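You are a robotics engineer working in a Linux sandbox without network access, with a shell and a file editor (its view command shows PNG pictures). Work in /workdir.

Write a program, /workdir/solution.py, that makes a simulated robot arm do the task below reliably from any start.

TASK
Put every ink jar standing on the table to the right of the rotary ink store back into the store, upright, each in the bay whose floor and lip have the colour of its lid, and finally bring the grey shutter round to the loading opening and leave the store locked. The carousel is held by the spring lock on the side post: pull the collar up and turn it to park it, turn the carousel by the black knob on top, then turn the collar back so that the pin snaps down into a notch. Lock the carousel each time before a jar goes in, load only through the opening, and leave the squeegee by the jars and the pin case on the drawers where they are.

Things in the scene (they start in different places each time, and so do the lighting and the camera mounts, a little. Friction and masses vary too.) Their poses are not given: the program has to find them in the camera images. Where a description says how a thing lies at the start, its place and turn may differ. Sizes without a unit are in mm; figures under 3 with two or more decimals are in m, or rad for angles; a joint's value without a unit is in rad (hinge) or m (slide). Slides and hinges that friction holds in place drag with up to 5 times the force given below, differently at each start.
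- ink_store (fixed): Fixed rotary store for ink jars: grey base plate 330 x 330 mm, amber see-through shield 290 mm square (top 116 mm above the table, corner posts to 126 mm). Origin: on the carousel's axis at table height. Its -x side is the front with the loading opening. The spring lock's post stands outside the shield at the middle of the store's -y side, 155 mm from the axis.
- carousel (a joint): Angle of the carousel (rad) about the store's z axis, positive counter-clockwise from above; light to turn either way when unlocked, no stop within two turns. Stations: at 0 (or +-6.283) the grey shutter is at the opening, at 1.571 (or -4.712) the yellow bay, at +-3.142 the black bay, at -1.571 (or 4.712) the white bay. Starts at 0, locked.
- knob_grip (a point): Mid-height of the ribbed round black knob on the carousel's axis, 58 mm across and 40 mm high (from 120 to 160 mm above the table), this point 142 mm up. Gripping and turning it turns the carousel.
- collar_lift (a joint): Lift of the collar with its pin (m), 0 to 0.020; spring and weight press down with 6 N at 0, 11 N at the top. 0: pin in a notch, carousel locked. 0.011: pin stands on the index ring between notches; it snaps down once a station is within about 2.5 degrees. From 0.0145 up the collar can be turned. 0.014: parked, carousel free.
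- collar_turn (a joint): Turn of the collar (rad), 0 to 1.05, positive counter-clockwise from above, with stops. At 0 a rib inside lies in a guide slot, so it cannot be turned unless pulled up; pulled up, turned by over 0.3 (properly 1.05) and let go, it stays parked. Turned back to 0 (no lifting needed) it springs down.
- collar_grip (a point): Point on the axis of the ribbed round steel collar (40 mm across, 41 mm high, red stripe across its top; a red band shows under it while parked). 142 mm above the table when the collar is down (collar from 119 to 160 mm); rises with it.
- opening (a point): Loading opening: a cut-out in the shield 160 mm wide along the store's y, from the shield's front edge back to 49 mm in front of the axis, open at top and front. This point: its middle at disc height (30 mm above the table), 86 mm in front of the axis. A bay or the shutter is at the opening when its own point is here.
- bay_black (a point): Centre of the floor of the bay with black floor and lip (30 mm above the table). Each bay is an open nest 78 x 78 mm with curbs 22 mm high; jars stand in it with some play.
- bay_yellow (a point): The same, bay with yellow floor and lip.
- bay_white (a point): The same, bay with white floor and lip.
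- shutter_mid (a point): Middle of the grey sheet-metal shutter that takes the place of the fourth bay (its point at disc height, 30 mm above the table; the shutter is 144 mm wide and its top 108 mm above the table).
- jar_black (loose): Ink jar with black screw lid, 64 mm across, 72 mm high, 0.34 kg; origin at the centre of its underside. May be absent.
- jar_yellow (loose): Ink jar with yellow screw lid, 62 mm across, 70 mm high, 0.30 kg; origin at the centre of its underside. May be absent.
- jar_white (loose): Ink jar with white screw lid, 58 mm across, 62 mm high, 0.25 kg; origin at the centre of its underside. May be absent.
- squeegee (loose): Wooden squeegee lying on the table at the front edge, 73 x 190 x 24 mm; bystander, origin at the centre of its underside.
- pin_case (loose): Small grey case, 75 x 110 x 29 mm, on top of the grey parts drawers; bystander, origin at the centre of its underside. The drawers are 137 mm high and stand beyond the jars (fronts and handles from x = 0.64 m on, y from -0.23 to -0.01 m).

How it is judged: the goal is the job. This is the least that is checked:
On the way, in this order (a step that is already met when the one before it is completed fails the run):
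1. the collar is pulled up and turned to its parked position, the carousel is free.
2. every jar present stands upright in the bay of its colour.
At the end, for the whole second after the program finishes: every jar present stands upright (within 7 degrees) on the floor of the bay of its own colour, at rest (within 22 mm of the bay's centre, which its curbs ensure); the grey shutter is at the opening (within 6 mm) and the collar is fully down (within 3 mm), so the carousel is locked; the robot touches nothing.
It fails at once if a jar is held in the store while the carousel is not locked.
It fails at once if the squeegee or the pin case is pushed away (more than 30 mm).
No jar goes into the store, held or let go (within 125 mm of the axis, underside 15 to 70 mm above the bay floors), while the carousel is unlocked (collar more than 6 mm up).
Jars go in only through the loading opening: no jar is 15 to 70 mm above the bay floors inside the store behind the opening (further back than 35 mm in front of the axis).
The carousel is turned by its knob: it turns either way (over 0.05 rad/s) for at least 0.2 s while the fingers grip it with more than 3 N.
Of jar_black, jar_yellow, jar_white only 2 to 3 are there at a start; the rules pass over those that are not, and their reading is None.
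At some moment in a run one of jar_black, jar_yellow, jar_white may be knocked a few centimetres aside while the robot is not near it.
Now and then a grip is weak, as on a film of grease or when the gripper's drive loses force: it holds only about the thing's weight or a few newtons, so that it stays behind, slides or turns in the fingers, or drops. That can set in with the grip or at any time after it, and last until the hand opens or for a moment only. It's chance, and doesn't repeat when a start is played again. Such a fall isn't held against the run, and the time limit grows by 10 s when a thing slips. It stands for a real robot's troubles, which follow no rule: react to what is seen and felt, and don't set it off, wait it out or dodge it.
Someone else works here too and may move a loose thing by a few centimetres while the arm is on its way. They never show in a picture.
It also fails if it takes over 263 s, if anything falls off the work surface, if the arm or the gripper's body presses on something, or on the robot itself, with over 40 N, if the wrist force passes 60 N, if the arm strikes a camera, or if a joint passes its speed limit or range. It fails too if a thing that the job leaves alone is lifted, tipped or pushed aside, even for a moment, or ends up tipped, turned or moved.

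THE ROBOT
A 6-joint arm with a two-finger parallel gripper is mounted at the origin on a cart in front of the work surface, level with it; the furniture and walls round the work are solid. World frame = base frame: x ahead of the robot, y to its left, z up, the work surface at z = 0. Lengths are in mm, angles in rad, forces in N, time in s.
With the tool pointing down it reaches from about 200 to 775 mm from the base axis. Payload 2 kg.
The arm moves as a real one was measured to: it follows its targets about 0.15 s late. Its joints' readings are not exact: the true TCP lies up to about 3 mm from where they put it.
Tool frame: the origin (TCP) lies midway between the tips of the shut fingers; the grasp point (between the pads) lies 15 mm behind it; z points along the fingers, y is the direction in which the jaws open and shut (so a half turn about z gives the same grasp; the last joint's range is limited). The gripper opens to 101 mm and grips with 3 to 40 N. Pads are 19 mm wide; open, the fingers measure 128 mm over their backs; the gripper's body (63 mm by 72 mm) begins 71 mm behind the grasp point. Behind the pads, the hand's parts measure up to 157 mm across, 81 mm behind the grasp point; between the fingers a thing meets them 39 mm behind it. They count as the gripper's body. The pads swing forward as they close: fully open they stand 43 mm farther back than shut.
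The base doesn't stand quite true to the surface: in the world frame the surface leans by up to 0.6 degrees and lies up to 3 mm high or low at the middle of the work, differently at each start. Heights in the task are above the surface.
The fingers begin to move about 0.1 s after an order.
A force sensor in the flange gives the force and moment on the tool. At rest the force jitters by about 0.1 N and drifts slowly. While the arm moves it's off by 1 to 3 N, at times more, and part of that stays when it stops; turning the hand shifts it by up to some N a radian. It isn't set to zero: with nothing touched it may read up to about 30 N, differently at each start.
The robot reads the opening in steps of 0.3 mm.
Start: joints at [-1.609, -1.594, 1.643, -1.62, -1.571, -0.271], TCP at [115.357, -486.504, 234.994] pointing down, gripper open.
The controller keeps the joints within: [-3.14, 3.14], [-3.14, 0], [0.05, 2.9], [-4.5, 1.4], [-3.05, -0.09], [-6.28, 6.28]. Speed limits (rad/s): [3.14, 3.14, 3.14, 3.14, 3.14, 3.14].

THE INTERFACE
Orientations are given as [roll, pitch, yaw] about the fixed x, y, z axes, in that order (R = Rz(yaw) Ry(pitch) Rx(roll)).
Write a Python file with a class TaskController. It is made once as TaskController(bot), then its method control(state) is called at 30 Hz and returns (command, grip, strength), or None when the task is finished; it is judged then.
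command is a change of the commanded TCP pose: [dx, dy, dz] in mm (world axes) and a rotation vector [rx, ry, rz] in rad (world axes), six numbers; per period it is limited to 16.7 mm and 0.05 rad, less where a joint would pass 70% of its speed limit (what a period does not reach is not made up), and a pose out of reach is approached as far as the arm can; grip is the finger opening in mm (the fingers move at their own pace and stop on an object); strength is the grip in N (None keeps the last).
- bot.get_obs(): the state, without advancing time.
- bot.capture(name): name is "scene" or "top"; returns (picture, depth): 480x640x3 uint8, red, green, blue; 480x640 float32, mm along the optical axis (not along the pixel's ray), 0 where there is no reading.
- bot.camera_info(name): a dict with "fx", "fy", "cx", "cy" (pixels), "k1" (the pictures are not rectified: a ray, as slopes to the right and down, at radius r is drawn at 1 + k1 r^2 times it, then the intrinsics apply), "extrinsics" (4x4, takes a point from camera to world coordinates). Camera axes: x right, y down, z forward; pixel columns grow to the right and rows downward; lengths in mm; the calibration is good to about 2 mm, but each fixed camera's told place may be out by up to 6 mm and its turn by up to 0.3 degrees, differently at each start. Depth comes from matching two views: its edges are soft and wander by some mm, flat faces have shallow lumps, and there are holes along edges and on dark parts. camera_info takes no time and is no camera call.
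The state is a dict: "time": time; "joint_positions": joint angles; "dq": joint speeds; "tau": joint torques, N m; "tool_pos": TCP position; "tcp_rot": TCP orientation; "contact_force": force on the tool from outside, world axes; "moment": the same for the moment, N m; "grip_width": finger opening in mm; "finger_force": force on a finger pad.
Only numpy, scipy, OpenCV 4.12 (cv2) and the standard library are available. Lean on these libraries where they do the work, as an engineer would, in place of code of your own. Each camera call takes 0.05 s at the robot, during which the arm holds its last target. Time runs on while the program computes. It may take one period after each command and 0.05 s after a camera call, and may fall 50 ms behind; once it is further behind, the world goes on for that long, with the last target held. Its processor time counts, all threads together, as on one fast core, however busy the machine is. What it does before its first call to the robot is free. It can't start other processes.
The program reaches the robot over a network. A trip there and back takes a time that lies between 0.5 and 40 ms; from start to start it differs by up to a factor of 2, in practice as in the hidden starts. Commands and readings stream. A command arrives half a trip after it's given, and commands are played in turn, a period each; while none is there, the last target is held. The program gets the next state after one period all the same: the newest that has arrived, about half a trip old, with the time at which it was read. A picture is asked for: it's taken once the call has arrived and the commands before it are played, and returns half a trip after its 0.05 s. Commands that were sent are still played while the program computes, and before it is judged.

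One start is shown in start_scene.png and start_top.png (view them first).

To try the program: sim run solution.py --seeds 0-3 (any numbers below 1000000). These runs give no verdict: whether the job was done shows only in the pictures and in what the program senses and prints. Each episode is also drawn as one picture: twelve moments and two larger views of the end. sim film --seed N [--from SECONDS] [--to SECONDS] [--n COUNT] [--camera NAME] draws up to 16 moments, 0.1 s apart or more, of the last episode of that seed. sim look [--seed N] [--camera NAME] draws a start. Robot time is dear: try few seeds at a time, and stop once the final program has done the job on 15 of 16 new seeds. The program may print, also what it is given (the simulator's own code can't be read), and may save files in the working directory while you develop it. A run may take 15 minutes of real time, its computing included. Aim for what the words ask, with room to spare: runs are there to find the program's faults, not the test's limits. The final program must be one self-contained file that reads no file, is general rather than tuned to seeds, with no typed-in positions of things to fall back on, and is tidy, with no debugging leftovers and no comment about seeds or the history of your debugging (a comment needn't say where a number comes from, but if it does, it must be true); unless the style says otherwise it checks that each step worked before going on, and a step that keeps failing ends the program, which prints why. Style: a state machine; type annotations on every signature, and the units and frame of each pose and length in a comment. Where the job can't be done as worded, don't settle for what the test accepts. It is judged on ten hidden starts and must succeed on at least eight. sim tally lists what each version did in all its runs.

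View /workdir/start_scene.png

View /workdir/start_top.png

```bash
cd /workdir; ls -la; sim --help; sim run --help; sim film --help; sim look --help; nproc; python3 -c "import cv2,scipy,numpy;print(cv2.__version__,scipy.__version__,numpy.__version__)"; python3 -c "import matplotlib"
```

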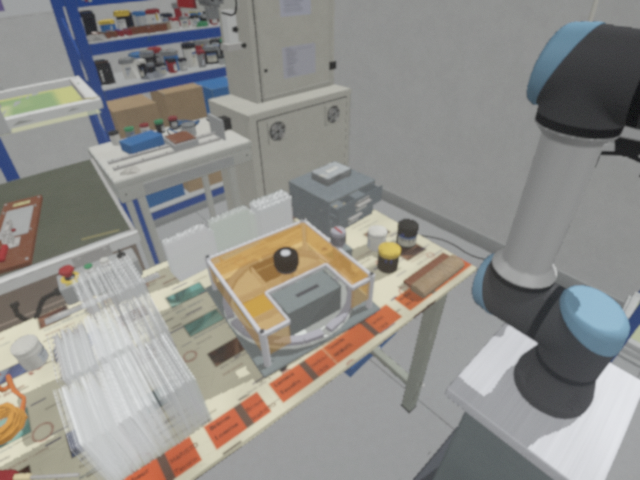

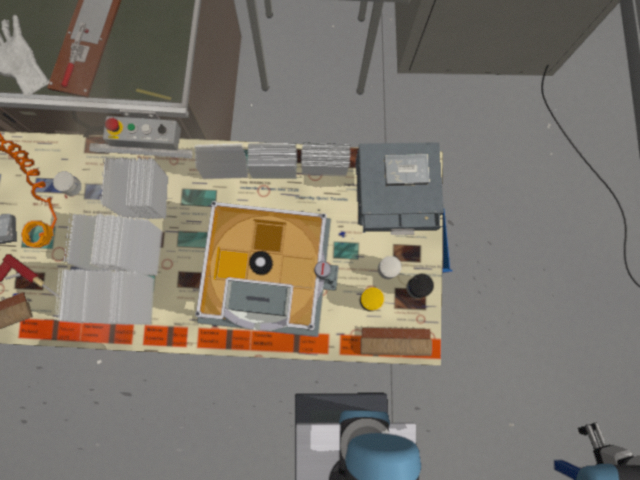

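```text
total 812
drwxr-xr-x  3 agent agent   4096 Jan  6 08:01 .
drwxr-xr-x 23 root  root    4096 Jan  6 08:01 ..
drwxr-xr-x  2 agent agent   4096 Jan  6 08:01 pics
-rw-r--r--  1 agent agent 408941 Jan  1  1970 start_scene.png
-rw-r--r--  1 agent agent 407481 Jan  1  1970 start_top.png
usage: sim [-h] {run,look,film,tally} ...

positional arguments:
  {run,look,film,tally}

options:
  -h, --help            show this help message and exit
usage: sim run [-h] [--seeds SEEDS] [--film] program

positional arguments:
  program

options:
  -h, --help     show this help message and exit
  --seeds SEEDS
  --film
usage: sim film [-h] [--seed SEED] [--from START] [--to STOP] [--n N]
                [--camera CAMERA]

options:
  -h, --help       show this help message and exit
  --seed SEED
  --from START
  --to STOP
  --n N
  --camera CAMERA
usage: sim look [-h] [--seed SEED] [--camera CAMERA]

options:
  -h, --help       show this help message and exit
  --seed SEED
  --camera CAMERA
4
4.12.0 1.16.1 2.3.5
Traceback (most recent call last):
  File "<string>", line 1, in <module>
    import matplotlib
ModuleNotFoundError: No module named 'matplotlib'
```

```bash
cd /workdir; mkdir -p data; cat > probe.py <<'E'
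import numpy as np, pickle, glob, time
class TaskController:
    def __init__(s, bot):
        s.bot=bot
    def control(s, st):
        d={'st':st}
        for n in ('top','scene'):
            d[n+'_info']=s.bot.camera_info(n)
            d[n]=[s.bot.capture(n) for _ in range(4)]
        k=len(glob.glob('data/p*.pkl'))
        fn='data/p%d.pkl'%(time.time_ns()%10**13)
        pickle.dump(d,open(fn,'wb'))
        print(fn, st, d['top_info'], d['scene_info'])
        return None
E
time sim run probe.py --seeds 0-7; ls data pics
```

```text
seed 0: ran (2.27 s, 0.34 s of it while the program computed)
  peaks (forces smoothed over 0.04 s; joint_speed as a share of its limit): {'wrist_N': 0.02, 'joint_speed': 0.0}
  printed:
    data/p2587941242839.pkl {'time': 0.0, 'joint_positions': array([-1.609332, -1.593912,  1.64346 , -1.620288, -1.5708  , -0.27138 ]), 'dq': array([ 0.00106299, -0.00065846, -0.00195416, -0.00102833, -0.00186748,
           -0.00015688]), 'tau': array([-7.24467853e-02, -2.11347345e+01, -2.25441700e+01, -2.42653347e+00,
           -2.81806714e-03,  2.42143135e-03]), 'tool_pos': array([ 115.34214549, -486.48170111,  234.96895707]), 'tcp_rot': array([-3.14158109e+00,  5.52499843e-05, -1.33795200e+00]), 'contact_force': array([  4.99616714,   9.53935335, -15.97437966]), 'moment': array([ 0.33602096, -0.01838255,  0.09522883]), 'finger_force': 0.0, 'grip_width': 100.76400000000001} {'fx': 544.5100320940895, 'fy': 544.5100320940895, 'cx': 316.1044656836461, 'cy': 251.3500741171513, 'k1': -0.058701414485521596, 'extrinsics': array([[ 2.60617802e-03, -9.85984428e-01,  1.66817010e-01,
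             3.73428188e+02],
           [-9.99990861e-01, -2.00428353e-03,  3.77636461e-03,
             1.22115412e+02],
           [-3.38908811e-03, -1.66825328e-01, -9.85980641e-01,
             1.48231834e+03],
           [ 0.00000000e+00,  0.00000000e+00,  0.00000000e+00,
             1.00000000e+00]])} {'fx': 368.49334381347063, 'fy': 368.49334381347063, 'cx': 317.89715176943355, 'cy': 236.94631078308592, 'k1': -0.06507346342609142, 'extrinsics': array([[-6.70645670e-01, -4.35139730e-01,  6.00739378e-01,
            -4.18673579e+00],
           [-7.41314384e-01,  4.21790740e-01, -5.22058957e-01,
             5.97363004e+02],
           [-2.62177132e-02, -7.95453322e-01, -6.05447475e-01,
             6.88101632e+02],
           [ 0.00000000e+00,  0.00000000e+00,  0.00000000e+00,
             1.00000000e+00]])}
seed 1: ran (2.05 s, 0.19 s of it while the program computed)
  peaks (forces smoothed over 0.04 s; joint_speed as a share of its limit): {'wrist_N': 0.02, 'joint_speed': 0.0}
  printed:
    data/p2588724229116.pkl {'time': 0.0, 'joint_positions': array([-1.609296, -1.593888,  1.643412, -1.620324, -1.570788, -0.271284]), 'dq': array([-0.00029624,  0.00056441, -0.00200031, -0.00015658,  0.00270358,
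            0.00159623]), 'tau': array([ 2.01351368e-01, -2.14104266e+01, -2.25242982e+01, -2.41481267e+00,
            1.71729512e-02,  5.43361999e-03]), 'tool_pos': array([ 115.36247714, -486.50835288,  234.98458864]), 'tcp_rot': array([-3.14158562e+00, -5.77018764e-06, -1.33801200e+00]), 'contact_force': array([ 1.40308502, -9.13926162, -4.12042715]), 'moment': array([ 0.03365195, -0.00364767,  0.03549653]), 'finger_force': 0.0, 'grip_width': 100.76400000000001} {'fx': 544.5100320940895, 'fy': 544.5100320940895, 'cx': 316.1044656836461, 'cy': 251.3500741171513, 'k1': -0.058701414485521596, 'extrinsics': array([[-1.90918338e-02, -9.90546043e-01,  1.35845640e-01,
             3.85168235e+02],
           [-9.99809429e-01,  1.83608149e-02, -6.63225461e-03,
             1.20483298e+02],
           [ 4.07531691e-03, -1.35946374e-01, -9.90707815e-01,
             1.47669856e+03],
           [ 0.00000000e+00,  0.00000000e+00,  0.00000000e+00,
             1.00000000e+00]])} {'fx': 368.49334381347063, 'fy': 368.49334381347063, 'cx': 317.89715176943355, 'cy': 236.94631078308592, 'k1': -0.06507346342609142, 'extrinsics': array([[-6.34117688e-01, -4.69191529e-01,  6.14617009e-01,
             1.75580287e+01],
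           [-7.73236121e-01,  3.83940352e-01, -5.04673863e-01,
             6.19946281e+02],
           [ 8.12430362e-04, -7.95266694e-01, -6.06259206e-01,
             6.89675776e+02],
           [ 0.00000000e+00,  0.00000000e+00,  0.00000000e+00,
             1.00000000e+00]])}
seed 2: ran (2.08 s, 0.17 s of it while the program computed)
  peaks (forces smoothed over 0.04 s; joint_speed as a share of its limit): {'wrist_N': 0.03, 'joint_speed': 0.0}
  printed:
    data/p2588090904977.pkl {'time': 0.0, 'joint_positions': array([-1.609248, -1.593888,  1.643424, -1.620288, -1.570824, -0.27126 ]), 'dq': array([-0.00046807, -0.00084315,  0.00163955,  0.00086304,  0.00149597,
           -0.00165907]), 'tau': array([-1.34879857e-01, -2.10859833e+01, -2.25480862e+01, -2.42908557e+00,
           -5.46080455e-03, -4.28415036e-03]), 'tool_pos': array([ 115.37445672, -486.48612454,  234.97509086]), 'tcp_rot': array([ 3.14157787e+00,  5.01208564e-05, -1.33798800e+00]), 'contact_force': array([ -0.37411625,  -3.44553273, -13.7207879 ]), 'moment': array([ 0.05606356, -0.20949551,  0.05261223]), 'finger_force': 0.0, 'grip_width': 100.76400000000001} {'fx': 544.5100320940895, 'fy': 544.5100320940895, 'cx': 316.1044656836461, 'cy': 251.3500741171513, 'k1': -0.058701414485521596, 'extrinsics': array([[-2.90719321e-02, -9.85903053e-01,  1.64772549e-01,
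             3.56574116e+02],
           [-9.99472047e-01,  3.10635678e-02,  9.52271993e-03,
             1.01719445e+02],
           [-1.45069019e-02, -1.64408713e-01, -9.86285620e-01,
             1.50286223e+03],
           [ 0.00000000e+00,  0.00000000e+00,  0.00000000e+00,
             1.00000000e+00]])} {'fx': 368.49334381347063, 'fy': 368.49334381347063, 'cx': 317.89715176943355, 'cy': 236.94631078308592, 'k1': -0.06507346342609142, 'extrinsics': array([[-6.44267873e-01, -4.62470252e-01,  6.09130670e-01,
            -1.01890007e+01],
           [-7.64778437e-01,  3.95542970e-01, -5.08585982e-01,
             5.96084448e+02],
           [-5.73146739e-03, -7.93515611e-01, -6.08522905e-01,
             6.92915318e+02],
           [ 0.00000000e+00,  0.00000000e+00,  0.00000000e+00,
             1.00000000e+00]])}
seed 3: ran (2.43 s, 0.5 s of it while the program computed)
  peaks (forces smoothed over 0.04 s; joint_speed as a share of its limit): {'wrist_N': 0.02, 'joint_speed': 0.0}
  printed:
    data/p2587335012001.pkl {'time': 0.0, 'joint_positions': array([-1.609284, -1.593888,  1.6434  , -1.6203  , -1.57074 , -0.271296]), 'dq': array([-1.37676213e-03,  1.15177187e-03, -6.22101528e-05,  1.72365782e-03,
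           -6.11121727e-04, -1.01460732e-03]), 'tau': array([-2.57504424e-01, -2.12515787e+01, -2.25384826e+01, -2.41606558e+00,
           -1.71009420e-02, -8.29989338e-04]), 'tool_pos': array([ 115.38445626, -486.50381811,  234.98808741]), 'tcp_rot': array([-3.14153616e+00, -7.07223170e-06, -1.33798800e+00]), 'contact_force': array([4.51634486, 0.02061662, 0.49750844]), 'moment': array([-0.0121797 , -0.05624951,  0.04403972]), 'finger_force': 0.0, 'grip_width': 100.76400000000001} {'fx': 544.5100320940895, 'fy': 544.5100320940895, 'cx': 316.1044656836461, 'cy': 251.3500741171513, 'k1': -0.058701414485521596, 'extrinsics': array([[-1.23166581e-02, -9.86943122e-01,  1.60597553e-01,
             3.59612869e+02],
           [-9.99897898e-01,  1.33201782e-02,  5.17353898e-03,
             1.07415561e+02],
           [-7.24517673e-03, -1.60517435e-01, -9.87006414e-01,
             1.49419654e+03],
           [ 0.00000000e+00,  0.00000000e+00,  0.00000000e+00,
             1.00000000e+00]])} {'fx': 368.49334381347063, 'fy': 368.49334381347063, 'cx': 317.89715176943355, 'cy': 236.94631078308592, 'k1': -0.06507346342609142, 'extrinsics': array([[-6.25526268e-01, -4.72574108e-01,  6.20798358e-01,
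            -6.28168204e+00],
           [-7.80125875e-01,  3.67652378e-01, -5.06196946e-01,
             6.10570407e+02],
           [ 1.09775774e-02, -8.00940348e-01, -5.98643510e-01,
             6.88604712e+02],
           [ 0.00000000e+00,  0.00000000e+00,  0.00000000e+00,
             1.00000000e+00]])}
seed 4: ran (1.97 s, 0.08 s of it while the program computed)
  peaks (forces smoothed over 0.04 s; joint_speed as a share of its limit): {'wrist_N': 0.02, 'joint_speed': 0.0}
  printed:
    data/p2611508246278.pkl {'time': 0.0, 'joint_positions': array([-1.609284, -1.593888,  1.643424, -1.620264, -1.570788, -0.271308]), 'dq': array([-0.00036101,  0.00054654, -0.00085201, -0.0004173 , -0.00112039,
            0.0003583 ]), 'tau': array([ 1.64935403e-01, -2.14664802e+01, -2.25253788e+01, -2.41163400e+00,
            1.79888151e-03, -3.27993356e-03]), 'tool_pos': array([ 115.36924813, -486.48274154,  234.97269119]), 'tcp_rot': array([-3.14156632e+00,  6.35959689e-05, -1.33797600e+00]), 'contact_force': array([-11.2841405 ,  -0.97905695,  -3.39300725]), 'moment': array([-0.0531126 ,  0.31112637,  0.10382271]), 'finger_force': 0.0, 'grip_width': 100.76400000000001} {'fx': 544.5100320940895, 'fy': 544.5100320940895, 'cx': 316.1044656836461, 'cy': 251.3500741171513, 'k1': -0.058701414485521596, 'extrinsics': array([[-3.25623973e-02, -9.86128068e-01,  1.62760940e-01,
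             3.83792198e+02],
           [-9.99456640e-01,  3.12946646e-02, -1.03474273e-02,
             1.20480985e+02],
           [ 5.11033951e-03, -1.63009439e-01, -9.86611275e-01,
             1.47588148e+03],
           [ 0.00000000e+00,  0.00000000e+00,  0.00000000e+00,
             1.00000000e+00]])} {'fx': 368.49334381347063, 'fy': 368.49334381347063, 'cx': 317.89715176943355, 'cy': 236.94631078308592, 'k1': -0.06507346342609142, 'extrinsics': array([[-6.48438347e-01, -4.74039355e-01,  5.95662992e-01,
             1.12481432e+01],
           [-7.61177604e-01,  3.91730902e-01, -5.16870927e-01,
             6.24624500e+02],
           [ 1.16775593e-02, -7.88564259e-01, -6.14841479e-01,
             7.12456748e+02],
           [ 0.00000000e+00,  0.00000000e+00,  0.00000000e+00,
             1.00000000e+00]])}
seed 5: ran (1.92 s, 0.05 s of it while the program computed)
  peaks (forces smoothed over 0.04 s; joint_speed as a share of its limit): {'wrist_N': 0.02, 'joint_speed': 0.0}
  printed:
    data/p2610435601895.pkl {'time': 0.0, 'joint_positions': array([-1.609284, -1.593924,  1.643412, -1.620348, -1.570776, -0.271344]), 'dq': array([ 0.0010295 ,  0.00247014, -0.00085228, -0.00200535,  0.00102587,
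           -0.00041349]), 'tau': array([-1.17632099e-01, -2.10346928e+01, -2.25591800e+01, -2.42690412e+00,
           -8.86535810e-03,  2.74033621e-03]), 'tool_pos': array([ 115.37210599, -486.51253052,  235.00433054]), 'tcp_rot': array([-3.14159014e+00, -6.67916203e-05, -1.33794000e+00]), 'contact_force': array([  2.15659141, -11.21060878,  -2.20153553]), 'moment': array([-0.77008966, -0.07849224, -0.36577529]), 'finger_force': 0.0, 'grip_width': 100.76400000000001} {'fx': 544.5100320940895, 'fy': 544.5100320940895, 'cx': 316.1044656836461, 'cy': 251.3500741171513, 'k1': -0.058701414485521596, 'extrinsics': array([[-1.96636513e-02, -9.84610901e-01,  1.73651126e-01,
             3.49836880e+02],
           [-9.99775012e-01,  2.07459275e-02,  4.41943082e-03,
             1.05166127e+02],
           [-7.95397343e-03, -1.73525154e-01, -9.84797317e-01,
             1.50082260e+03],
           [ 0.00000000e+00,  0.00000000e+00,  0.00000000e+00,
             1.00000000e+00]])} {'fx': 368.49334381347063, 'fy': 368.49334381347063, 'cx': 317.89715176943355, 'cy': 236.94631078308592, 'k1': -0.06507346342609142, 'extrinsics': array([[-6.38203392e-01, -4.37142808e-01,  6.33721228e-01,
             2.72288254e+00],
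           [-7.69700012e-01,  3.79487618e-01, -5.13372223e-01,
             6.22954501e+02],
           [-1.60723837e-02, -8.15411131e-01, -5.78659110e-01,
             6.87529480e+02],
           [ 0.00000000e+00,  0.00000000e+00,  0.00000000e+00,
             1.00000000e+00]])}
seed 6: ran (1.85 s)
  peaks (forces smoothed over 0.04 s; joint_speed as a share of its limit): {'wrist_N': 0.02, 'joint_speed': 0.0}
  printed:
    data/p2611628970260.pkl {'time': 0.0, 'joint_positions': array([-1.609332, -1.593924,  1.643412, -1.620312, -1.570836, -0.27126 ]), 'dq': array([-0.00100281,  0.00226823,  0.00021291, -0.00203903, -0.00082898,
            0.00069622]), 'tau': array([ 1.36753372e-01, -2.13229850e+01, -2.25335443e+01, -2.41189018e+00,
            1.50091395e-02,  2.66400315e-03]), 'tool_pos': array([ 115.32922082, -486.50530011,  235.00073018]), 'tcp_rot': array([ 3.14154702e+00, -1.60310483e-05, -1.33807200e+00]), 'contact_force': array([-4.95340013, 12.71457999,  1.41013215]), 'moment': array([ 0.39775034,  0.18388384, -0.33520064]), 'finger_force': 0.0, 'grip_width': 100.76400000000001} {'fx': 544.5100320940895, 'fy': 544.5100320940895, 'cx': 316.1044656836461, 'cy': 251.3500741171513, 'k1': -0.058701414485521596, 'extrinsics': array([[ 2.36374207e-02, -9.88002173e-01,  1.52620376e-01,
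             3.68061540e+02],
           [-9.99717210e-01, -2.29628616e-02,  6.18121389e-03,
             9.67258220e+01],
           [-2.60245219e-03, -1.52723324e-01, -9.88265558e-01,
             1.50659045e+03],
           [ 0.00000000e+00,  0.00000000e+00,  0.00000000e+00,
             1.00000000e+00]])} {'fx': 368.49334381347063, 'fy': 368.49334381347063, 'cx': 317.89715176943355, 'cy': 236.94631078308592, 'k1': -0.06507346342609142, 'extrinsics': array([[-6.60694118e-01, -4.45948830e-01,  6.03831867e-01,
             1.85007459e+01],
           [-7.50505313e-01,  4.08502551e-01, -5.19487672e-01,
             6.27819206e+02],
           [-1.50019382e-02, -7.96401474e-01, -6.04582198e-01,
             7.15386144e+02],
           [ 0.00000000e+00,  0.00000000e+00,  0.00000000e+00,
             1.00000000e+00]])}
seed 7: ran (1.83 s)
  peaks (forces smoothed over 0.04 s; joint_speed as a share of its limit): {'wrist_N': 0.04, 'joint_speed': 0.0}
  printed:
    data/p2613018400341.pkl {'time': 0.0, 'joint_positions': array([-1.60932 , -1.593876,  1.6434  , -1.62036 , -1.570788, -0.271332]), 'dq': array([-9.82694651e-04,  8.51498381e-05,  2.29719067e-04,  2.90672987e-04,
            1.80512202e-03, -1.40654702e-03]), 'tau': array([-2.18533235e-01, -2.10296590e+01, -2.25565036e+01, -2.41794051e+00,
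           -1.49997326e-02, -8.22673513e-03]), 'tool_pos': array([ 115.35014214, -486.5282132 ,  234.98830663]), 'tcp_rot': array([ 3.14159004e+00, -4.04534566e-05, -1.33798800e+00]), 'contact_force': array([ 2.67611405, -8.92587232,  0.98084751]), 'moment': array([-0.20263707, -0.0753159 , -0.08391802]), 'finger_force': 0.0, 'grip_width': 100.76400000000001} {'fx': 544.5100320940895, 'fy': 544.5100320940895, 'cx': 316.1044656836461, 'cy': 251.3500741171513, 'k1': -0.058701414485521596, 'extrinsics': array([[-1.56907923e-02, -9.87610504e-01,  1.56138693e-01,
             3.67370099e+02],
           [-9.99760561e-01,  1.31145012e-02, -1.75165817e-02,
             1.16647524e+02],
           [ 1.52518790e-02, -1.56376157e-01, -9.87579808e-01,
             1.47220042e+03],
           [ 0.00000000e+00,  0.00000000e+00,  0.00000000e+00,
             1.00000000e+00]])} {'fx': 368.49334381347063, 'fy': 368.49334381347063, 'cx': 317.89715176943355, 'cy': 236.94631078308592, 'k1': -0.06507346342609142, 'extrinsics': array([[-6.41137582e-01, -4.27268603e-01,  6.37482660e-01,
            -2.14280478e+01],
           [-7.67161687e-01,  3.78631880e-01, -5.17784554e-01,
             6.02321937e+02],
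           [-2.01381747e-02, -8.21023410e-01, -5.70539231e-01,
             6.82091244e+02],
           [ 0.00000000e+00,  0.00000000e+00,  0.00000000e+00,
             1.00000000e+00]])}
8 run
data:
p2587335012001.pkl
p2587941242839.pkl
p2588090904977.pkl
p2588724229116.pkl
p2610435601895.pkl
p2611508246278.pkl
p2611628970260.pkl
p2613018400341.pkl

pics:

real	1m10.169s
user	0m0.039s
sys	0m0.005s
```

```bash
cd /workdir; cat > lib.py <<'E'
import numpy as np, cv2, pickle, glob
def rays(info):
    u,v=np.meshgrid(np.arange(640.),np.arange(480.))
    xd=(u-info['cx'])/info['fx']; yd=(v-info['cy'])/info['fy']
    x,y=xd.copy(),yd.copy()
    for _ in range(10):
        f=1+info['k1']*(x*x+y*y); x,y=xd/f,yd/f
    return np.dstack([x,y,np.ones_like(x)])
def cloud(info,depth):
    E=info['extrinsics']; P=rays(info)*depth[...,None]
    return P@E[:3,:3].T+E[:3,3]
def project(info,P):
    E=info['extrinsics']; c=(P-E[:3,3])@E[:3,:3]
    x=c[...,0]/c[...,2]; y=c[...,1]/c[...,2]; f=1+info['k1']*(x*x+y*y)
    return np.stack([x*f*info['fx']+info['cx'],y*f*info['fy']+info['cy']],-1)
def load():
    return [pickle.load(open(f,'rb')) for f in sorted(glob.glob('data/p*.pkl'))]
def mdepth(caps):
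    D=np.array([c[1] for c in caps]); n=(D>0).sum(0)
    return np.where(n>0,D.sum(0)/np.maximum(n,1),0)
E
cat > v1.py <<'E'
from lib import *
ds=load()
T=[];S=[]
for d in ds:
    im=d['top'][0][0][...,::-1]
    T.append(cv2.resize(im[130:380,170:470],None,fx=1.6,fy=1.6,interpolation=cv2.INTER_CUBIC))
cv2.imwrite('o1.png',np.vstack([np.hstack(T[:4]),np.hstack(T[4:])]))
d=ds[1]
out=[]
for n,sl in (('top',np.s_[170:370,180:460]),('scene',np.s_[170:370,190:470])):
    im=np.mean([c[0] for c in d[n]],0).astype(np.uint8)[...,::-1]
    dp=mdepth(d[n]); P=cloud(d[n+'_info'],dp)
    z=cv2.applyColorMap(np.clip((P[...,2]+10)/180*255,0,255).astype(np.uint8),cv2.COLORMAP_TURBO); z[dp==0]=0
    out.append(np.hstack([cv2.resize(im[sl],None,fx=3.4,fy=3.4,interpolation=cv2.INTER_CUBIC),cv2.resize(z[sl],None,fx=3.4,fy=3.4,interpolation=cv2.INTER_NEAREST)]))
    D=np.array([c[1] for c in d[n]]); ok=(D>0).all(0); print(n,np.median(D.std(0)[sl][ok[sl]]), np.array([c[0] for c in d[n]]).astype(float).std(0).mean())
cv2.imwrite('o2.png',np.vstack(out))
E
python3 v1.py
```

View /workdir/o1.png

View /workdir/o2.png

```text
top 2.8185713 0.9903273446158432
scene 1.9522772 0.7661350722476973
```

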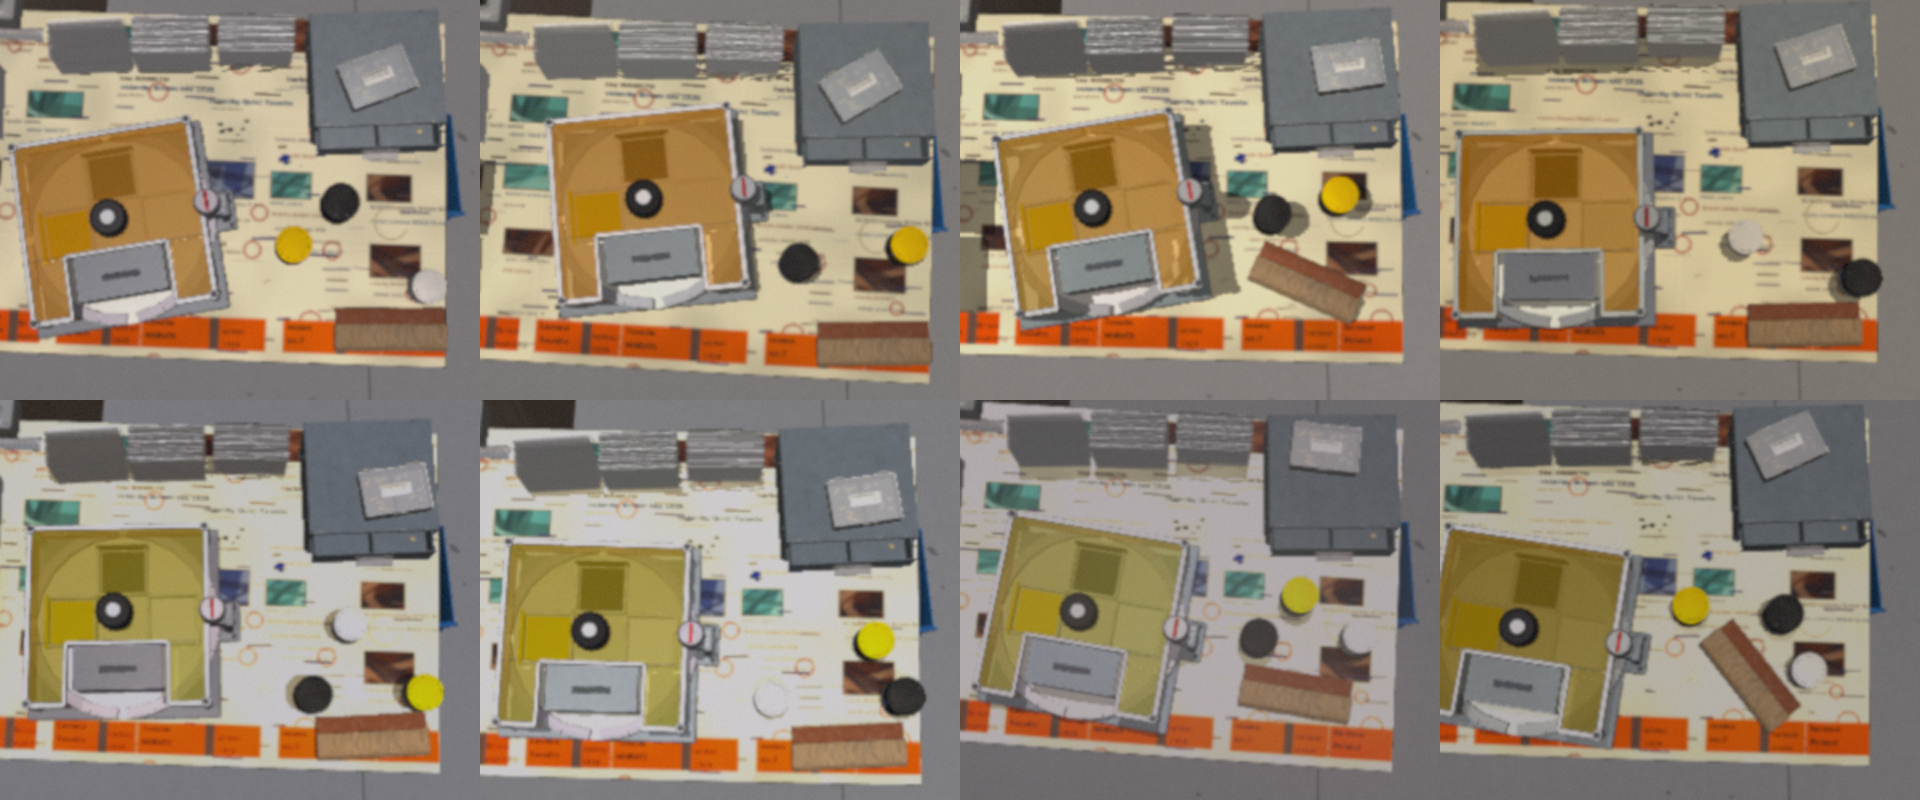

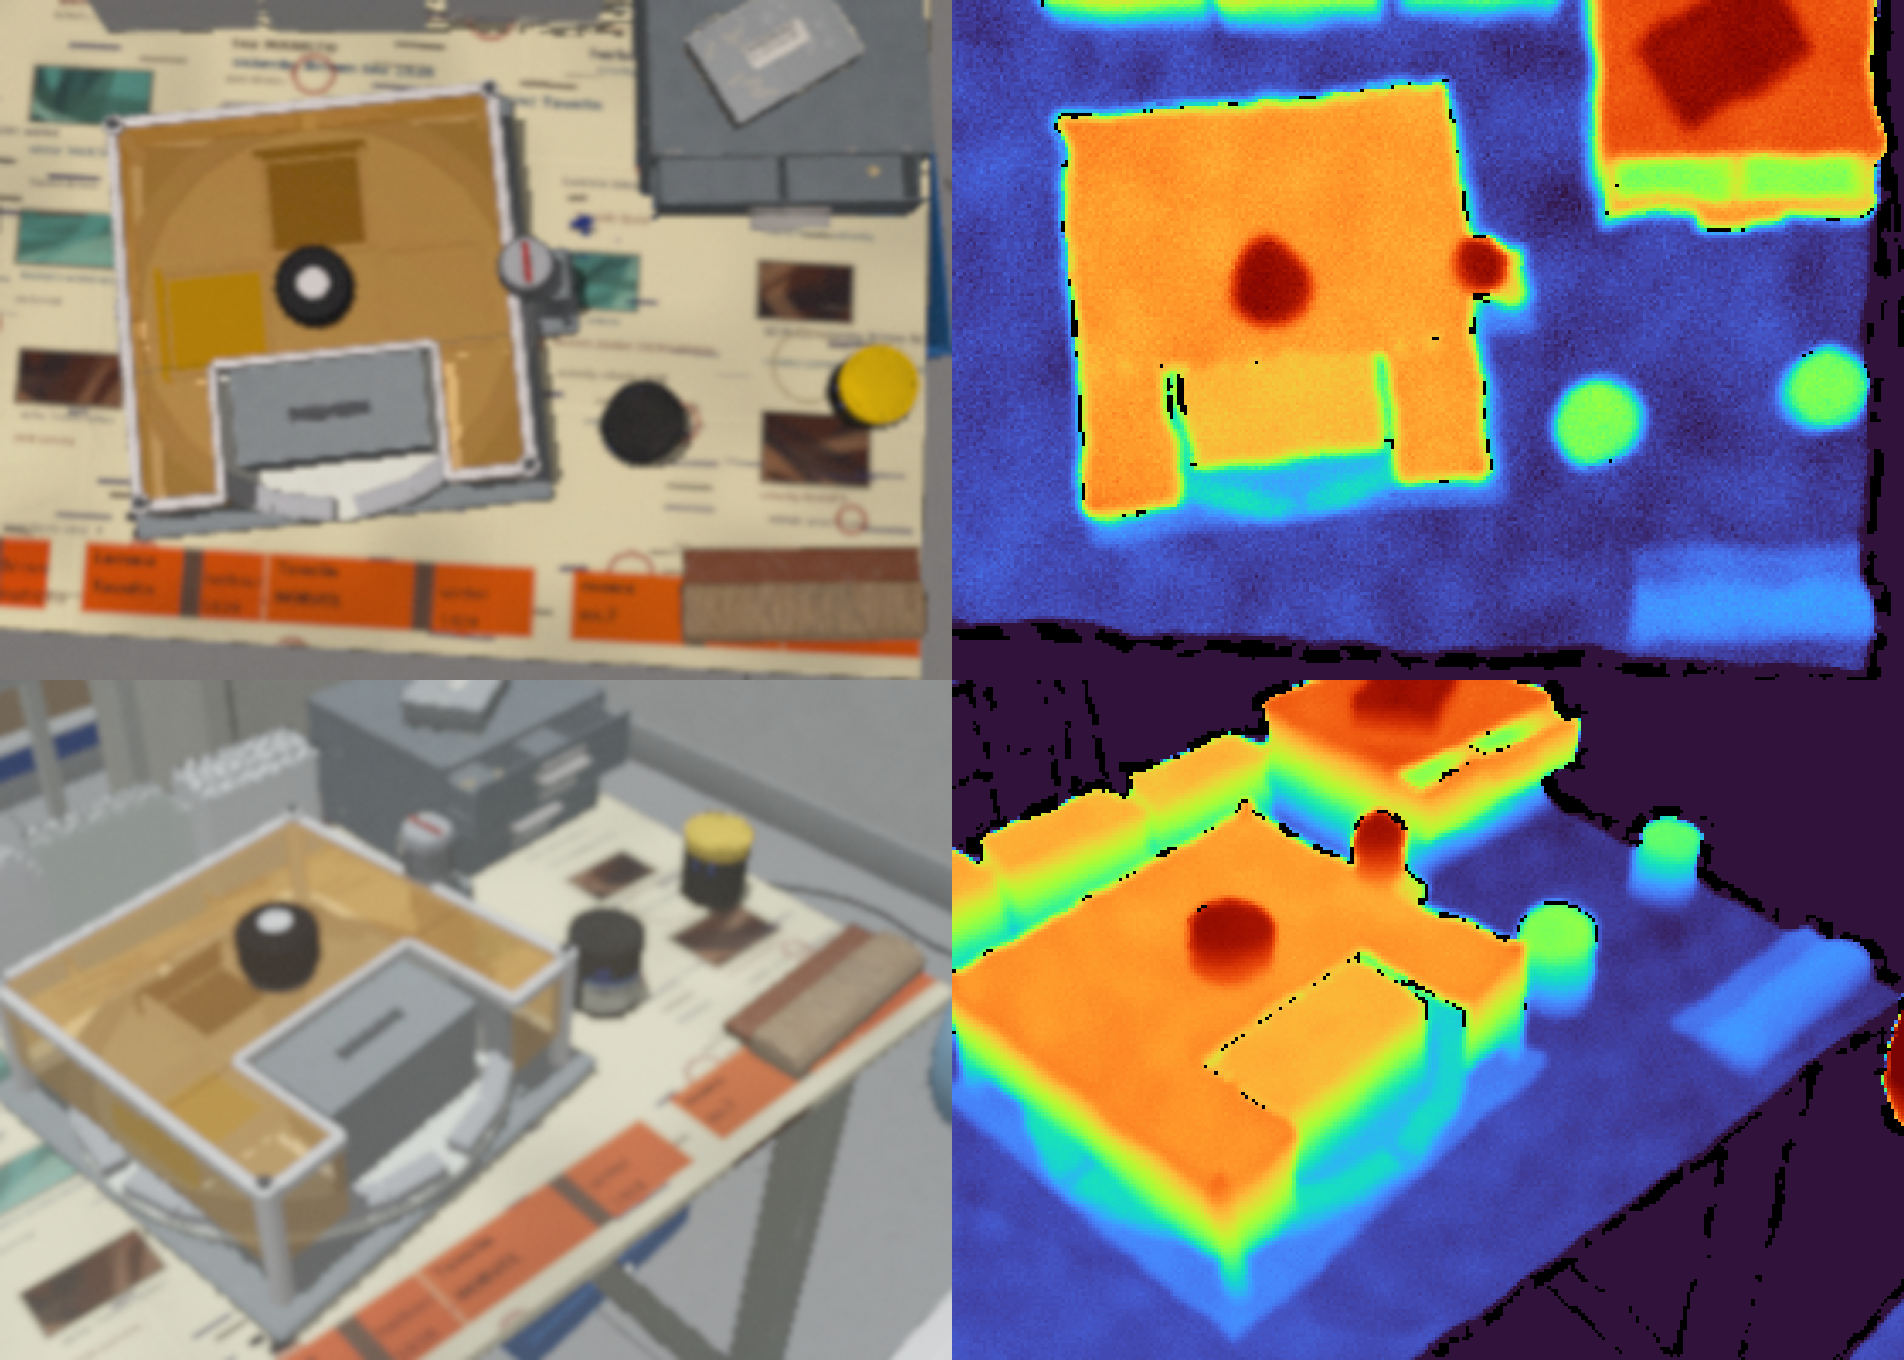

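```bash
cd /workdir; cat > v2.py <<'E'
from lib import *
from scipy import ndimage as ndi
ds=load()
tiles=[]
for d in ds:
    res={}
    for n in ('top','scene'):
        info=d[n+'_info']; dp=mdepth(d[n]); P=cloud(info,dp)
        m=(dp>0)&(abs(P[...,2])<20)&(P[...,0]>330)&(P[...,0]<780)&(P[...,1]>-220)&(P[...,1]<500)
        Q=P[m]; A=np.c_[Q[:,0]-500,Q[:,1]-100,np.ones(len(Q))]; w=np.ones(len(Q),bool)
        for t in (10,6,4,4,4):
            c=np.linalg.lstsq(A[w],Q[w,2],rcond=None)[0]; w=abs(A@c-Q[:,2])<t
        H=P[...,2]-(c[0]*(P[...,0]-500)+c[1]*(P[...,1]-100)+c[2]); H[dp==0]=-999
        print(n,'plane',np.degrees(c[:2]).round(2),c[2].round(1))
        roi=(P[...,0]>330)&(P[...,0]<680)&(P[...,1]>-260)&(P[...,1]<420)
        im=np.mean([c_[0] for c_ in d[n]],0).astype(np.uint8)[...,::-1]
        for lo,hi in ((150,175),(52,80)):
            mm=ndi.binary_opening(roi&(H>lo)&(H<hi),iterations=2); L,k=ndi.label(mm)
            for i in range(1,k+1):
                s=L==i
                if s.sum()>80 and (n=='top' or lo>100):
                    print('   ',s.sum(),P[s].mean(0).round(1),np.median(H[s]).round(1),np.percentile(H[s],90).round(1), np.median(im[s],0)[::-1])
                    if n=='top' and s.sum()<700:
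                        v,u=np.array(ndi.center_of_mass(s)).round().astype(int)
                        tiles.append(cv2.resize(im[v-22:v+22,u-22:u+22],None,fx=5,fy=5,interpolation=cv2.INTER_CUBIC))
    print()
while len(tiles)%8: tiles.append(tiles[0]*0)
cv2.imwrite('o1.png',np.vstack([np.hstack(tiles[i:i+8]) for i in range(0,len(tiles),8)]))
E
python3 v2.py
```

View /workdir/o1.png

```text
top plane [0.43 0.03] 0.5
    120 [565.8 158.2 157.9] 157.6 160.3 [166.  146.5 153.5]
    376 [542.1 310.2 158.3] 157.9 160.5 [62. 59. 62.]
    400 [574.5 -59.   69.1] 70.1 73.5 [46. 43. 43.]
    349 [506.9  17.   67.8] 69.1 72.6 [200. 160.  10.]
    233 [ 436.  -200.8   58.5] 58.9 61.9 [195. 186. 178.]
scene plane [ 0.83 -0.06] -0.4
    106 [563.6 171.8 157. ] 157.3 159.4 [163.  139.5 144. ]
    360 [539.2 323.4 158.7] 159.8 162.3 [43. 44. 46.]

top plane [0.11 0.29] 2.2
    357 [593.  233.4 163.1] 161.0 163.8 [44. 43. 42.]
    119 [607.4  80.7 160.9] 159.5 162.6 [160. 148. 150.]
    375 [ 528.1 -187.7   67.7] 68.7 72.1 [199. 159.  10.]
    437 [502.  -10.7  69.3] 69.4 72.9 [46. 44. 43.]
scene plane [-0.23  0.52] 1.8
    107 [595.6  83.7 158.7] 158.2 161.2 [162. 151. 152.]
    312 [576.7 236.9 160.6] 158.9 161.4 [71. 66. 60.]

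top plane [0.12 0.56] -3.0
    160 [582.4 122.8 157.6] 161.3 164.9 [163.  136.5 135. ]
    325 [565.8 273.7 156.5] 158.2 160.9 [51. 49. 49.]
    400 [ 588.6 -128.3   63.1] 69.8 73.2 [210. 167.  10.]
    396 [563.1 -14.3  63.8] 69.5 73.1 [49. 46. 45.]
scene plane [0.12 0.59] -7.3
    107 [576.  130.4 151.7] 159.8 162.3 [171. 156. 159.]
    317 [553.2 282.8 153.2] 159.4 162.2 [43. 43. 44.]

top plane [-0.47  0.24] -2.7
    390 [532.6 304.8 157. ] 159.8 162.5 [36. 34. 34.]
    142 [530.3 155.4 153.9] 156.8 160.3 [136. 128. 124.]
    267 [507.7  -4.7  58.2] 62.3 64.9 [190. 178. 160.]
    418 [ 437.1 -187.7   66. ] 71.2 75.1 [43. 40. 38.]
scene plane [-0.21  0.1 ] -1.3
    106 [535.  156.4 155.6] 158.0 159.7 [160. 144. 141.]
    391 [533.9 308.3 157.4] 159.7 161.7 [46. 43. 41.]

top plane [-0.1   0.61] -7.9
    338 [563.  298.8 152.3] 158.9 161.2 [54. 51. 52.]
    111 [566.2 146.  151.4] 159.7 162.9 [193. 177. 183.]
    244 [553.3 -80.7  51.9] 62.6 65.9 [196.  194.  198.5]
    395 [435.  -13.9  59.5] 70.2 73.5 [51. 48. 46.]
    312 [ 430.4 -196.7   56.9] 69.9 73.0 [196. 188.  10.]
scene plane [0.08 0.26] -0.0
    122 [565.3 153.6 158. ] 158.6 161.7 [165.  141.  144.5]
    335 [564.3 307.2 159.6] 160.0 161.6 [40. 40. 41.]

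top plane [-0.48 -0.2 ] -10.6
    430 [553.1 299.2 148.2] 161.0 163.7 [49. 47. 48.]
    159 [543.  144.7 148.2] 160.5 163.0 [191. 169. 179.]
    371 [ 533.7 -156.6   56.4] 68.1 71.3 [204. 194.  10.]
    429 [ 439.7 -194.    60.7] 72.4 74.9 [51. 48. 48.]
    278 [445.   16.9  50.4] 61.0 63.9 [203. 201. 204.]
scene plane [-0.47 -0.25] 5.3
    106 [542.4 148.7 162.5] 158.7 161.8 [174.5 150.  153. ]
    346 [550.1 302.2 163.3] 160.4 162.7 [68. 63. 57.]

top plane [-0.38 -0.14] 12.1
    340 [544.2 281.2 170.1] 159.5 162.1 [65. 61. 57.]
    146 [520.5 132.4 170.5] 159.4 162.7 [169.  155.5 156. ]
    364 [589.3 -68.5  78.9] 68.8 72.2 [177. 165.  41.]
    364 [517.4  -4.2  79.2] 68.6 71.6 [66. 62. 60.]
    266 [ 524.7 -164.4   72.1] 60.0 62.6 [176. 169. 171.]
scene plane [-0.16 -0.01] 9.7
    121 [520.5 145.9 167.1] 158.2 160.7 [173. 153. 158.]
    345 [542.4 296.9 167.4] 158.9 161.2 [64. 60. 56.]

top plane [0.54 0.57] 9.0
    413 [527.2 329.8 169. ] 157.8 160.4 [48. 46. 47.]
    137 [501.1 178.8 167.2] 158.1 160.5 [156. 147. 144.]
    395 [568.1  65.9  75.3] 67.4 70.8 [181. 154.  10.]
    434 [552.6 -83.1  74.9] 68.6 71.7 [41. 39. 39.]
    299 [ 461.6 -123.6   66.7] 61.0 63.3 [180. 175. 168.]
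scene plane [0.3  0.52] -5.1
    124 [496.1 183.2 153.5] 158.9 161.4 [173.5 149.  146.5]
    409 [519.8 334.8 156.2] 160.5 162.0 [60. 57. 52.]
```

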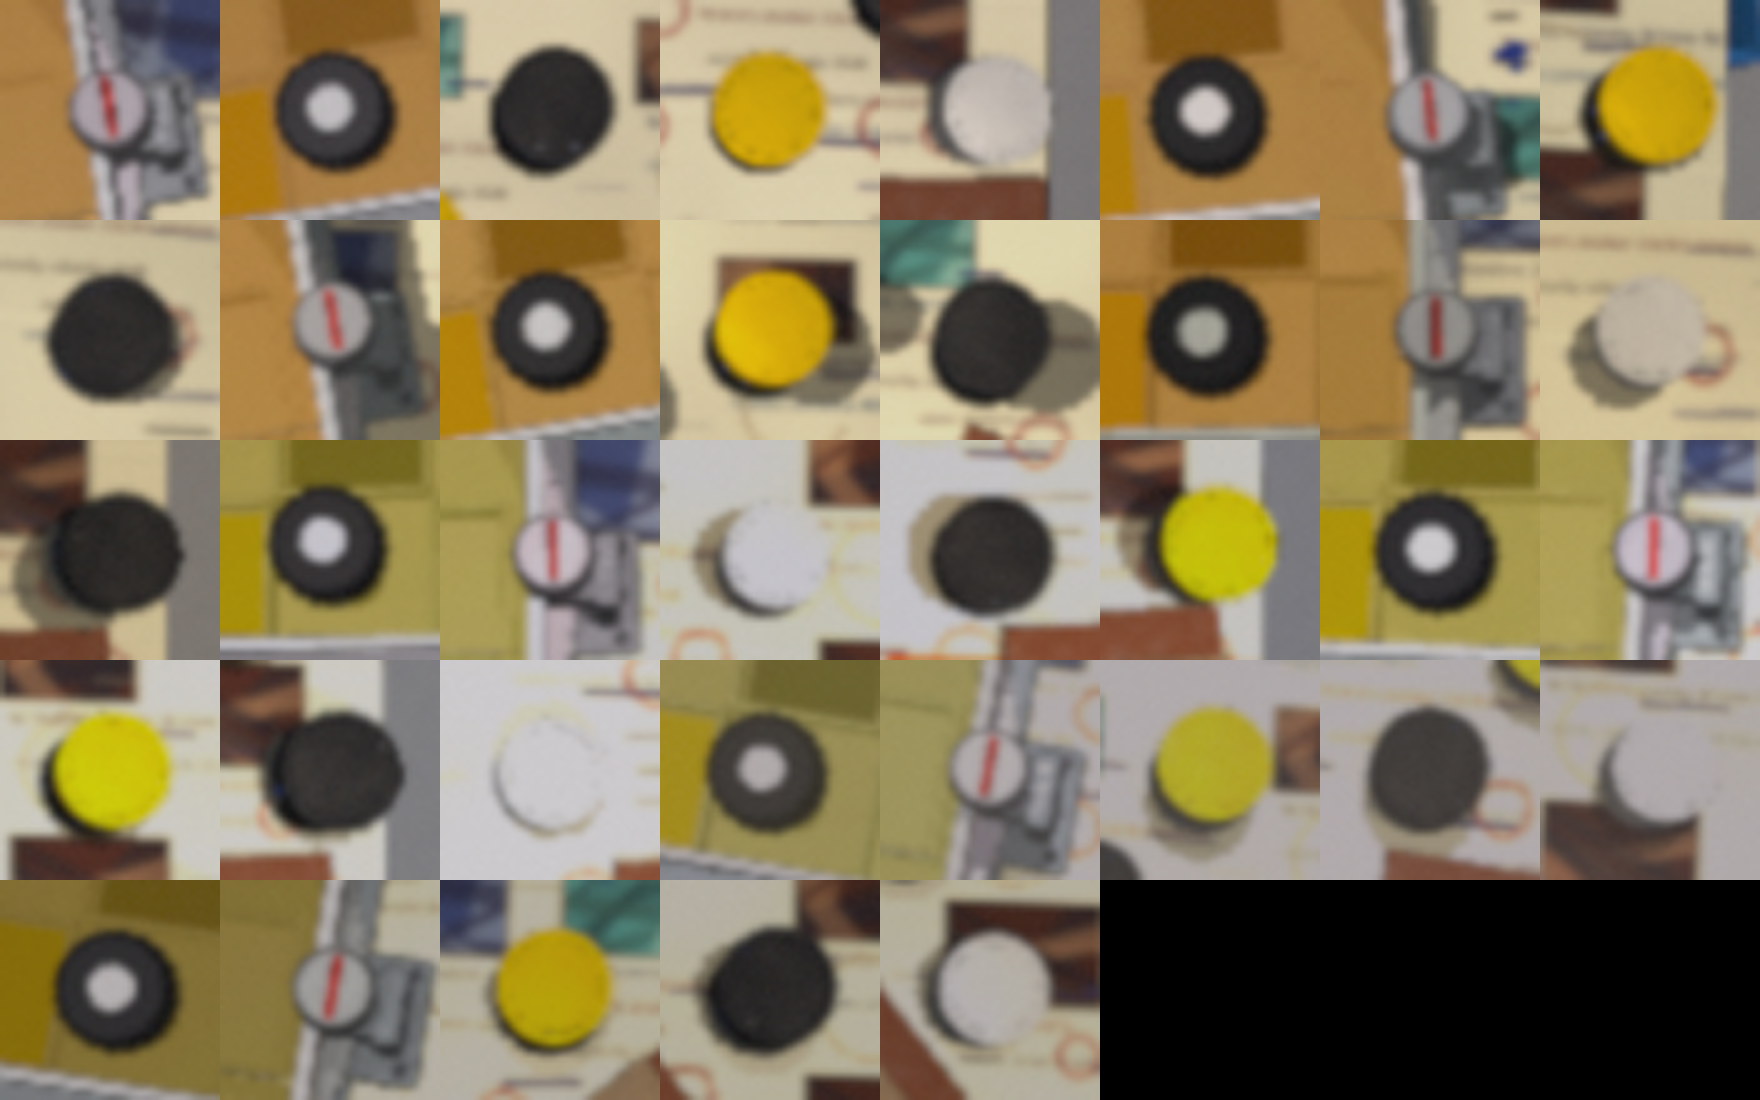

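```bash
cd /workdir; cat > exp1.py <<'E'
import numpy as np, pickle, sys, time
sys.path.insert(0,'/workdir')
from scipy import ndimage as ndi
import cv2
def rays(info):
    u,v=np.meshgrid(np.arange(640.),np.arange(480.))
    xd=(u-info['cx'])/info['fx']; yd=(v-info['cy'])/info['fy']
    x,y=xd.copy(),yd.copy()
    for _ in range(5):
        f=1+info['k1']*(x*x+y*y); x,y=xd/f,yd/f
    return np.dstack([x,y,np.ones_like(x)])
class TaskController:
    def __init__(s,bot):
        s.bot=bot; s.g=s.run(); s.log=[]; s.w=101; s.f=10; s.tag=''; s.pics={}; s.cmd=None
    def control(s,st):
        s.st=st
        if s.cmd is None: s.cmd=np.r_[st['tool_pos'],st['tcp_rot'][2]]
        try: t=next(s.g)
        except StopIteration:
            pickle.dump((s.log,s.pics,{n:s.bot.camera_info(n) for n in('top','scene')}),open('data/e1.pkl','wb')); return None
        d=t-s.cmd; s.cmd=t.copy()
        s.log.append((s.tag,st,t.copy(),s.w,s.f))
        return [d[0],d[1],d[2],0,0,d[3]],s.w,s.f
    def move(s,t,v=300,w=1.2,wait=8):
        t=np.array(t,float); a=s.cmd.copy()
        T=max(np.linalg.norm(t[:3]-a[:3])/v,abs(t[3]-a[3])/w)*1.3+0.15
        n=int(T*30)+1
        u=np.arange(1,n+1)/n; vel=np.minimum(1,np.minimum(u-.5/n,1-u+.5/n)/.23); p=np.cumsum(vel)/vel.sum()
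        for x in p: yield a+(t-a)*x
        yield from s.wait(wait)
    def wait(s,n):
        for _ in range(n): yield s.cmd.copy()
    def snap(s,k):
        s.pics[k]={n:s.bot.capture(n) for n in('top','scene')}
    def centre(s,f):
        F0=s.st['contact_force'].copy(); s.w=0; s.f=f
        j=np.array([-np.sin(s.cmd[3]),np.cos(s.cmd[3]),0,0])
        yield from s.wait(30)
        for i in range(60):
            F=(s.st['contact_force']-F0)@j[:3]
            yield s.cmd+j*np.clip(F*0.02,-.3,.3)
        print(s.tag,s.cmd.round(2),s.st['grip_width'])
    def run(s):
        s.snap('start')
        im,dp=s.pics['start']['top']; info=s.bot.camera_info('top'); E=info['extrinsics']
        P=rays(info)*dp[...,None]@E[:3,:3].T+E[:3,3]
        roi=(dp>0)&(P[...,0]>330)&(P[...,0]<640)&(P[...,1]>-260)&(P[...,1]<420)
        z0=np.median(P[roi&(abs(P[...,2])<20),2])
        L,k=ndi.label(ndi.binary_opening(roi&(P[...,2]-z0>148),iterations=2))
        b=sorted([P[L==i].mean(0) for i in range(1,k+1)],key=lambda p:-p[1]); K,C=b[0][:2],b[1][:2]
        yaw=np.arctan2(*(K-C)[::-1])-np.pi/2; print(K,C,yaw)
        s.tag='go'; yield from s.move([*K,230,yaw])
        s.tag='down'; yield from s.move([*K,120,yaw],100)
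        s.tag='k1'; yield from s.centre(10)
        s.tag='open'; s.w=101; yield from s.wait(20)
        s.tag='rot'; yield from s.move(s.cmd+[0,0,0,np.pi/2])
        s.tag='k2'; yield from s.centre(10)
        K2=s.cmd[:2].copy(); C=C+K2-K
        s.tag='stiff'; s.f=40; yield from s.wait(15)
        j=np.array([-np.sin(s.cmd[3]),np.cos(s.cmd[3]),0,0])
        yield from s.move(s.cmd+j*.7,wait=15); yield from s.move(s.cmd-j*.7,wait=15)
        s.tag='play'; s.f=20; yield from s.move(s.cmd+[0,0,0,.08],w=.1); yield from s.move(s.cmd-[0,0,0,.16],w=.1);yield from s.move(s.cmd+[0,0,0,.08],w=.1)
        s.tag='open'; s.w=101; yield from s.wait(20)
        s.tag='go'; yield from s.move([*K2,190,s.cmd[3]]); yield from s.move([*C,190,yaw]); yield from s.move([*C,126,yaw],100)
        s.tag='c1'; yield from s.centre(10)
        s.tag='open'; s.w=80; yield from s.wait(20)
        s.tag='rot'; yield from s.move(s.cmd+[0,0,0,-np.pi/2])
        s.tag='c2'; yield from s.centre(10)
        C=s.cmd[:2].copy()
        s.tag='lift'; s.f=40; yield from s.wait(10); yield from s.move(s.cmd+[0,0,17.5,0],25)
        s.tag='turn'; yield from s.move(s.cmd+[0,0,0,1.1],w=.8)
        s.tag='open'; s.w=101; yield from s.wait(20)
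        s.tag='go'; yield from s.move([*C,200,s.cmd[3]]); s.snap('parked')
        for k,a in enumerate((0.8,np.pi/2-0.8)):
            s.tag='go'; yield from s.move([*K2,200,yaw]); yield from s.move([*K2,120,yaw],150)
            s.tag='kgrip'; s.w=0; yield from s.wait(25)
            s.tag='kturn'; yield from s.move(s.cmd+[0,0,0,a],w=.8)
            s.tag='open'; s.w=101; yield from s.wait(20)
            s.tag='go'; yield from s.move([*K2,200,s.cmd[3]]); s.snap('k%d'%k); yield from s.move([*C,200,yaw]); s.snap('kc%d'%k)
        s.tag='go'; yield from s.move([*C,138,yaw],100)
        s.tag='cgrip'; s.w=0; yield from s.wait(30)
        s.tag='back'; yield from s.move(s.cmd+[0,0,0,-1.15],w=.8)
        s.tag='open'; s.w=101; yield from s.wait(20)
        s.tag='go'; yield from s.move([*C,200,s.cmd[3]]); s.snap('locked')
        yield from s.move([500,-100,130+60,0]); s.snap('jars')
        yield from s.move([330,-250,230,0]); s.snap('away')
E
time sim run exp1.py --seeds 1; ls pics
```

```text
seed 1: ran (68.13 s, 0.44 s of it while the program computed)
  peaks (forces smoothed over 0.04 s; joint_speed as a share of its limit): {'wrist_N': 19.27, 'joint_speed': 0.47}; upsets: ['jar_white knocked at 38.7 s']
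  printed:
    [531.55886071 307.48319232] [530.60396672 155.66082025] -0.00628946433383093
    k1 [ 5.3153e+02  3.0221e+02  1.2000e+02 -1.0000e-02] 57.846000000000004
    k2 [535.13 302.18 120.     1.56] 58.15700000000001
    c1 [ 5.3416e+02  1.4800e+02  1.2600e+02 -1.0000e-02] 39.808
    c2 [534.68 148.   126.    -1.58] 39.808
seed 1 drawn, picture: /workdir/pics/film_9_1.png
1 run
film_9_1.png

real	2m32.600s
user	0m0.043s
sys	0m0.012s
```

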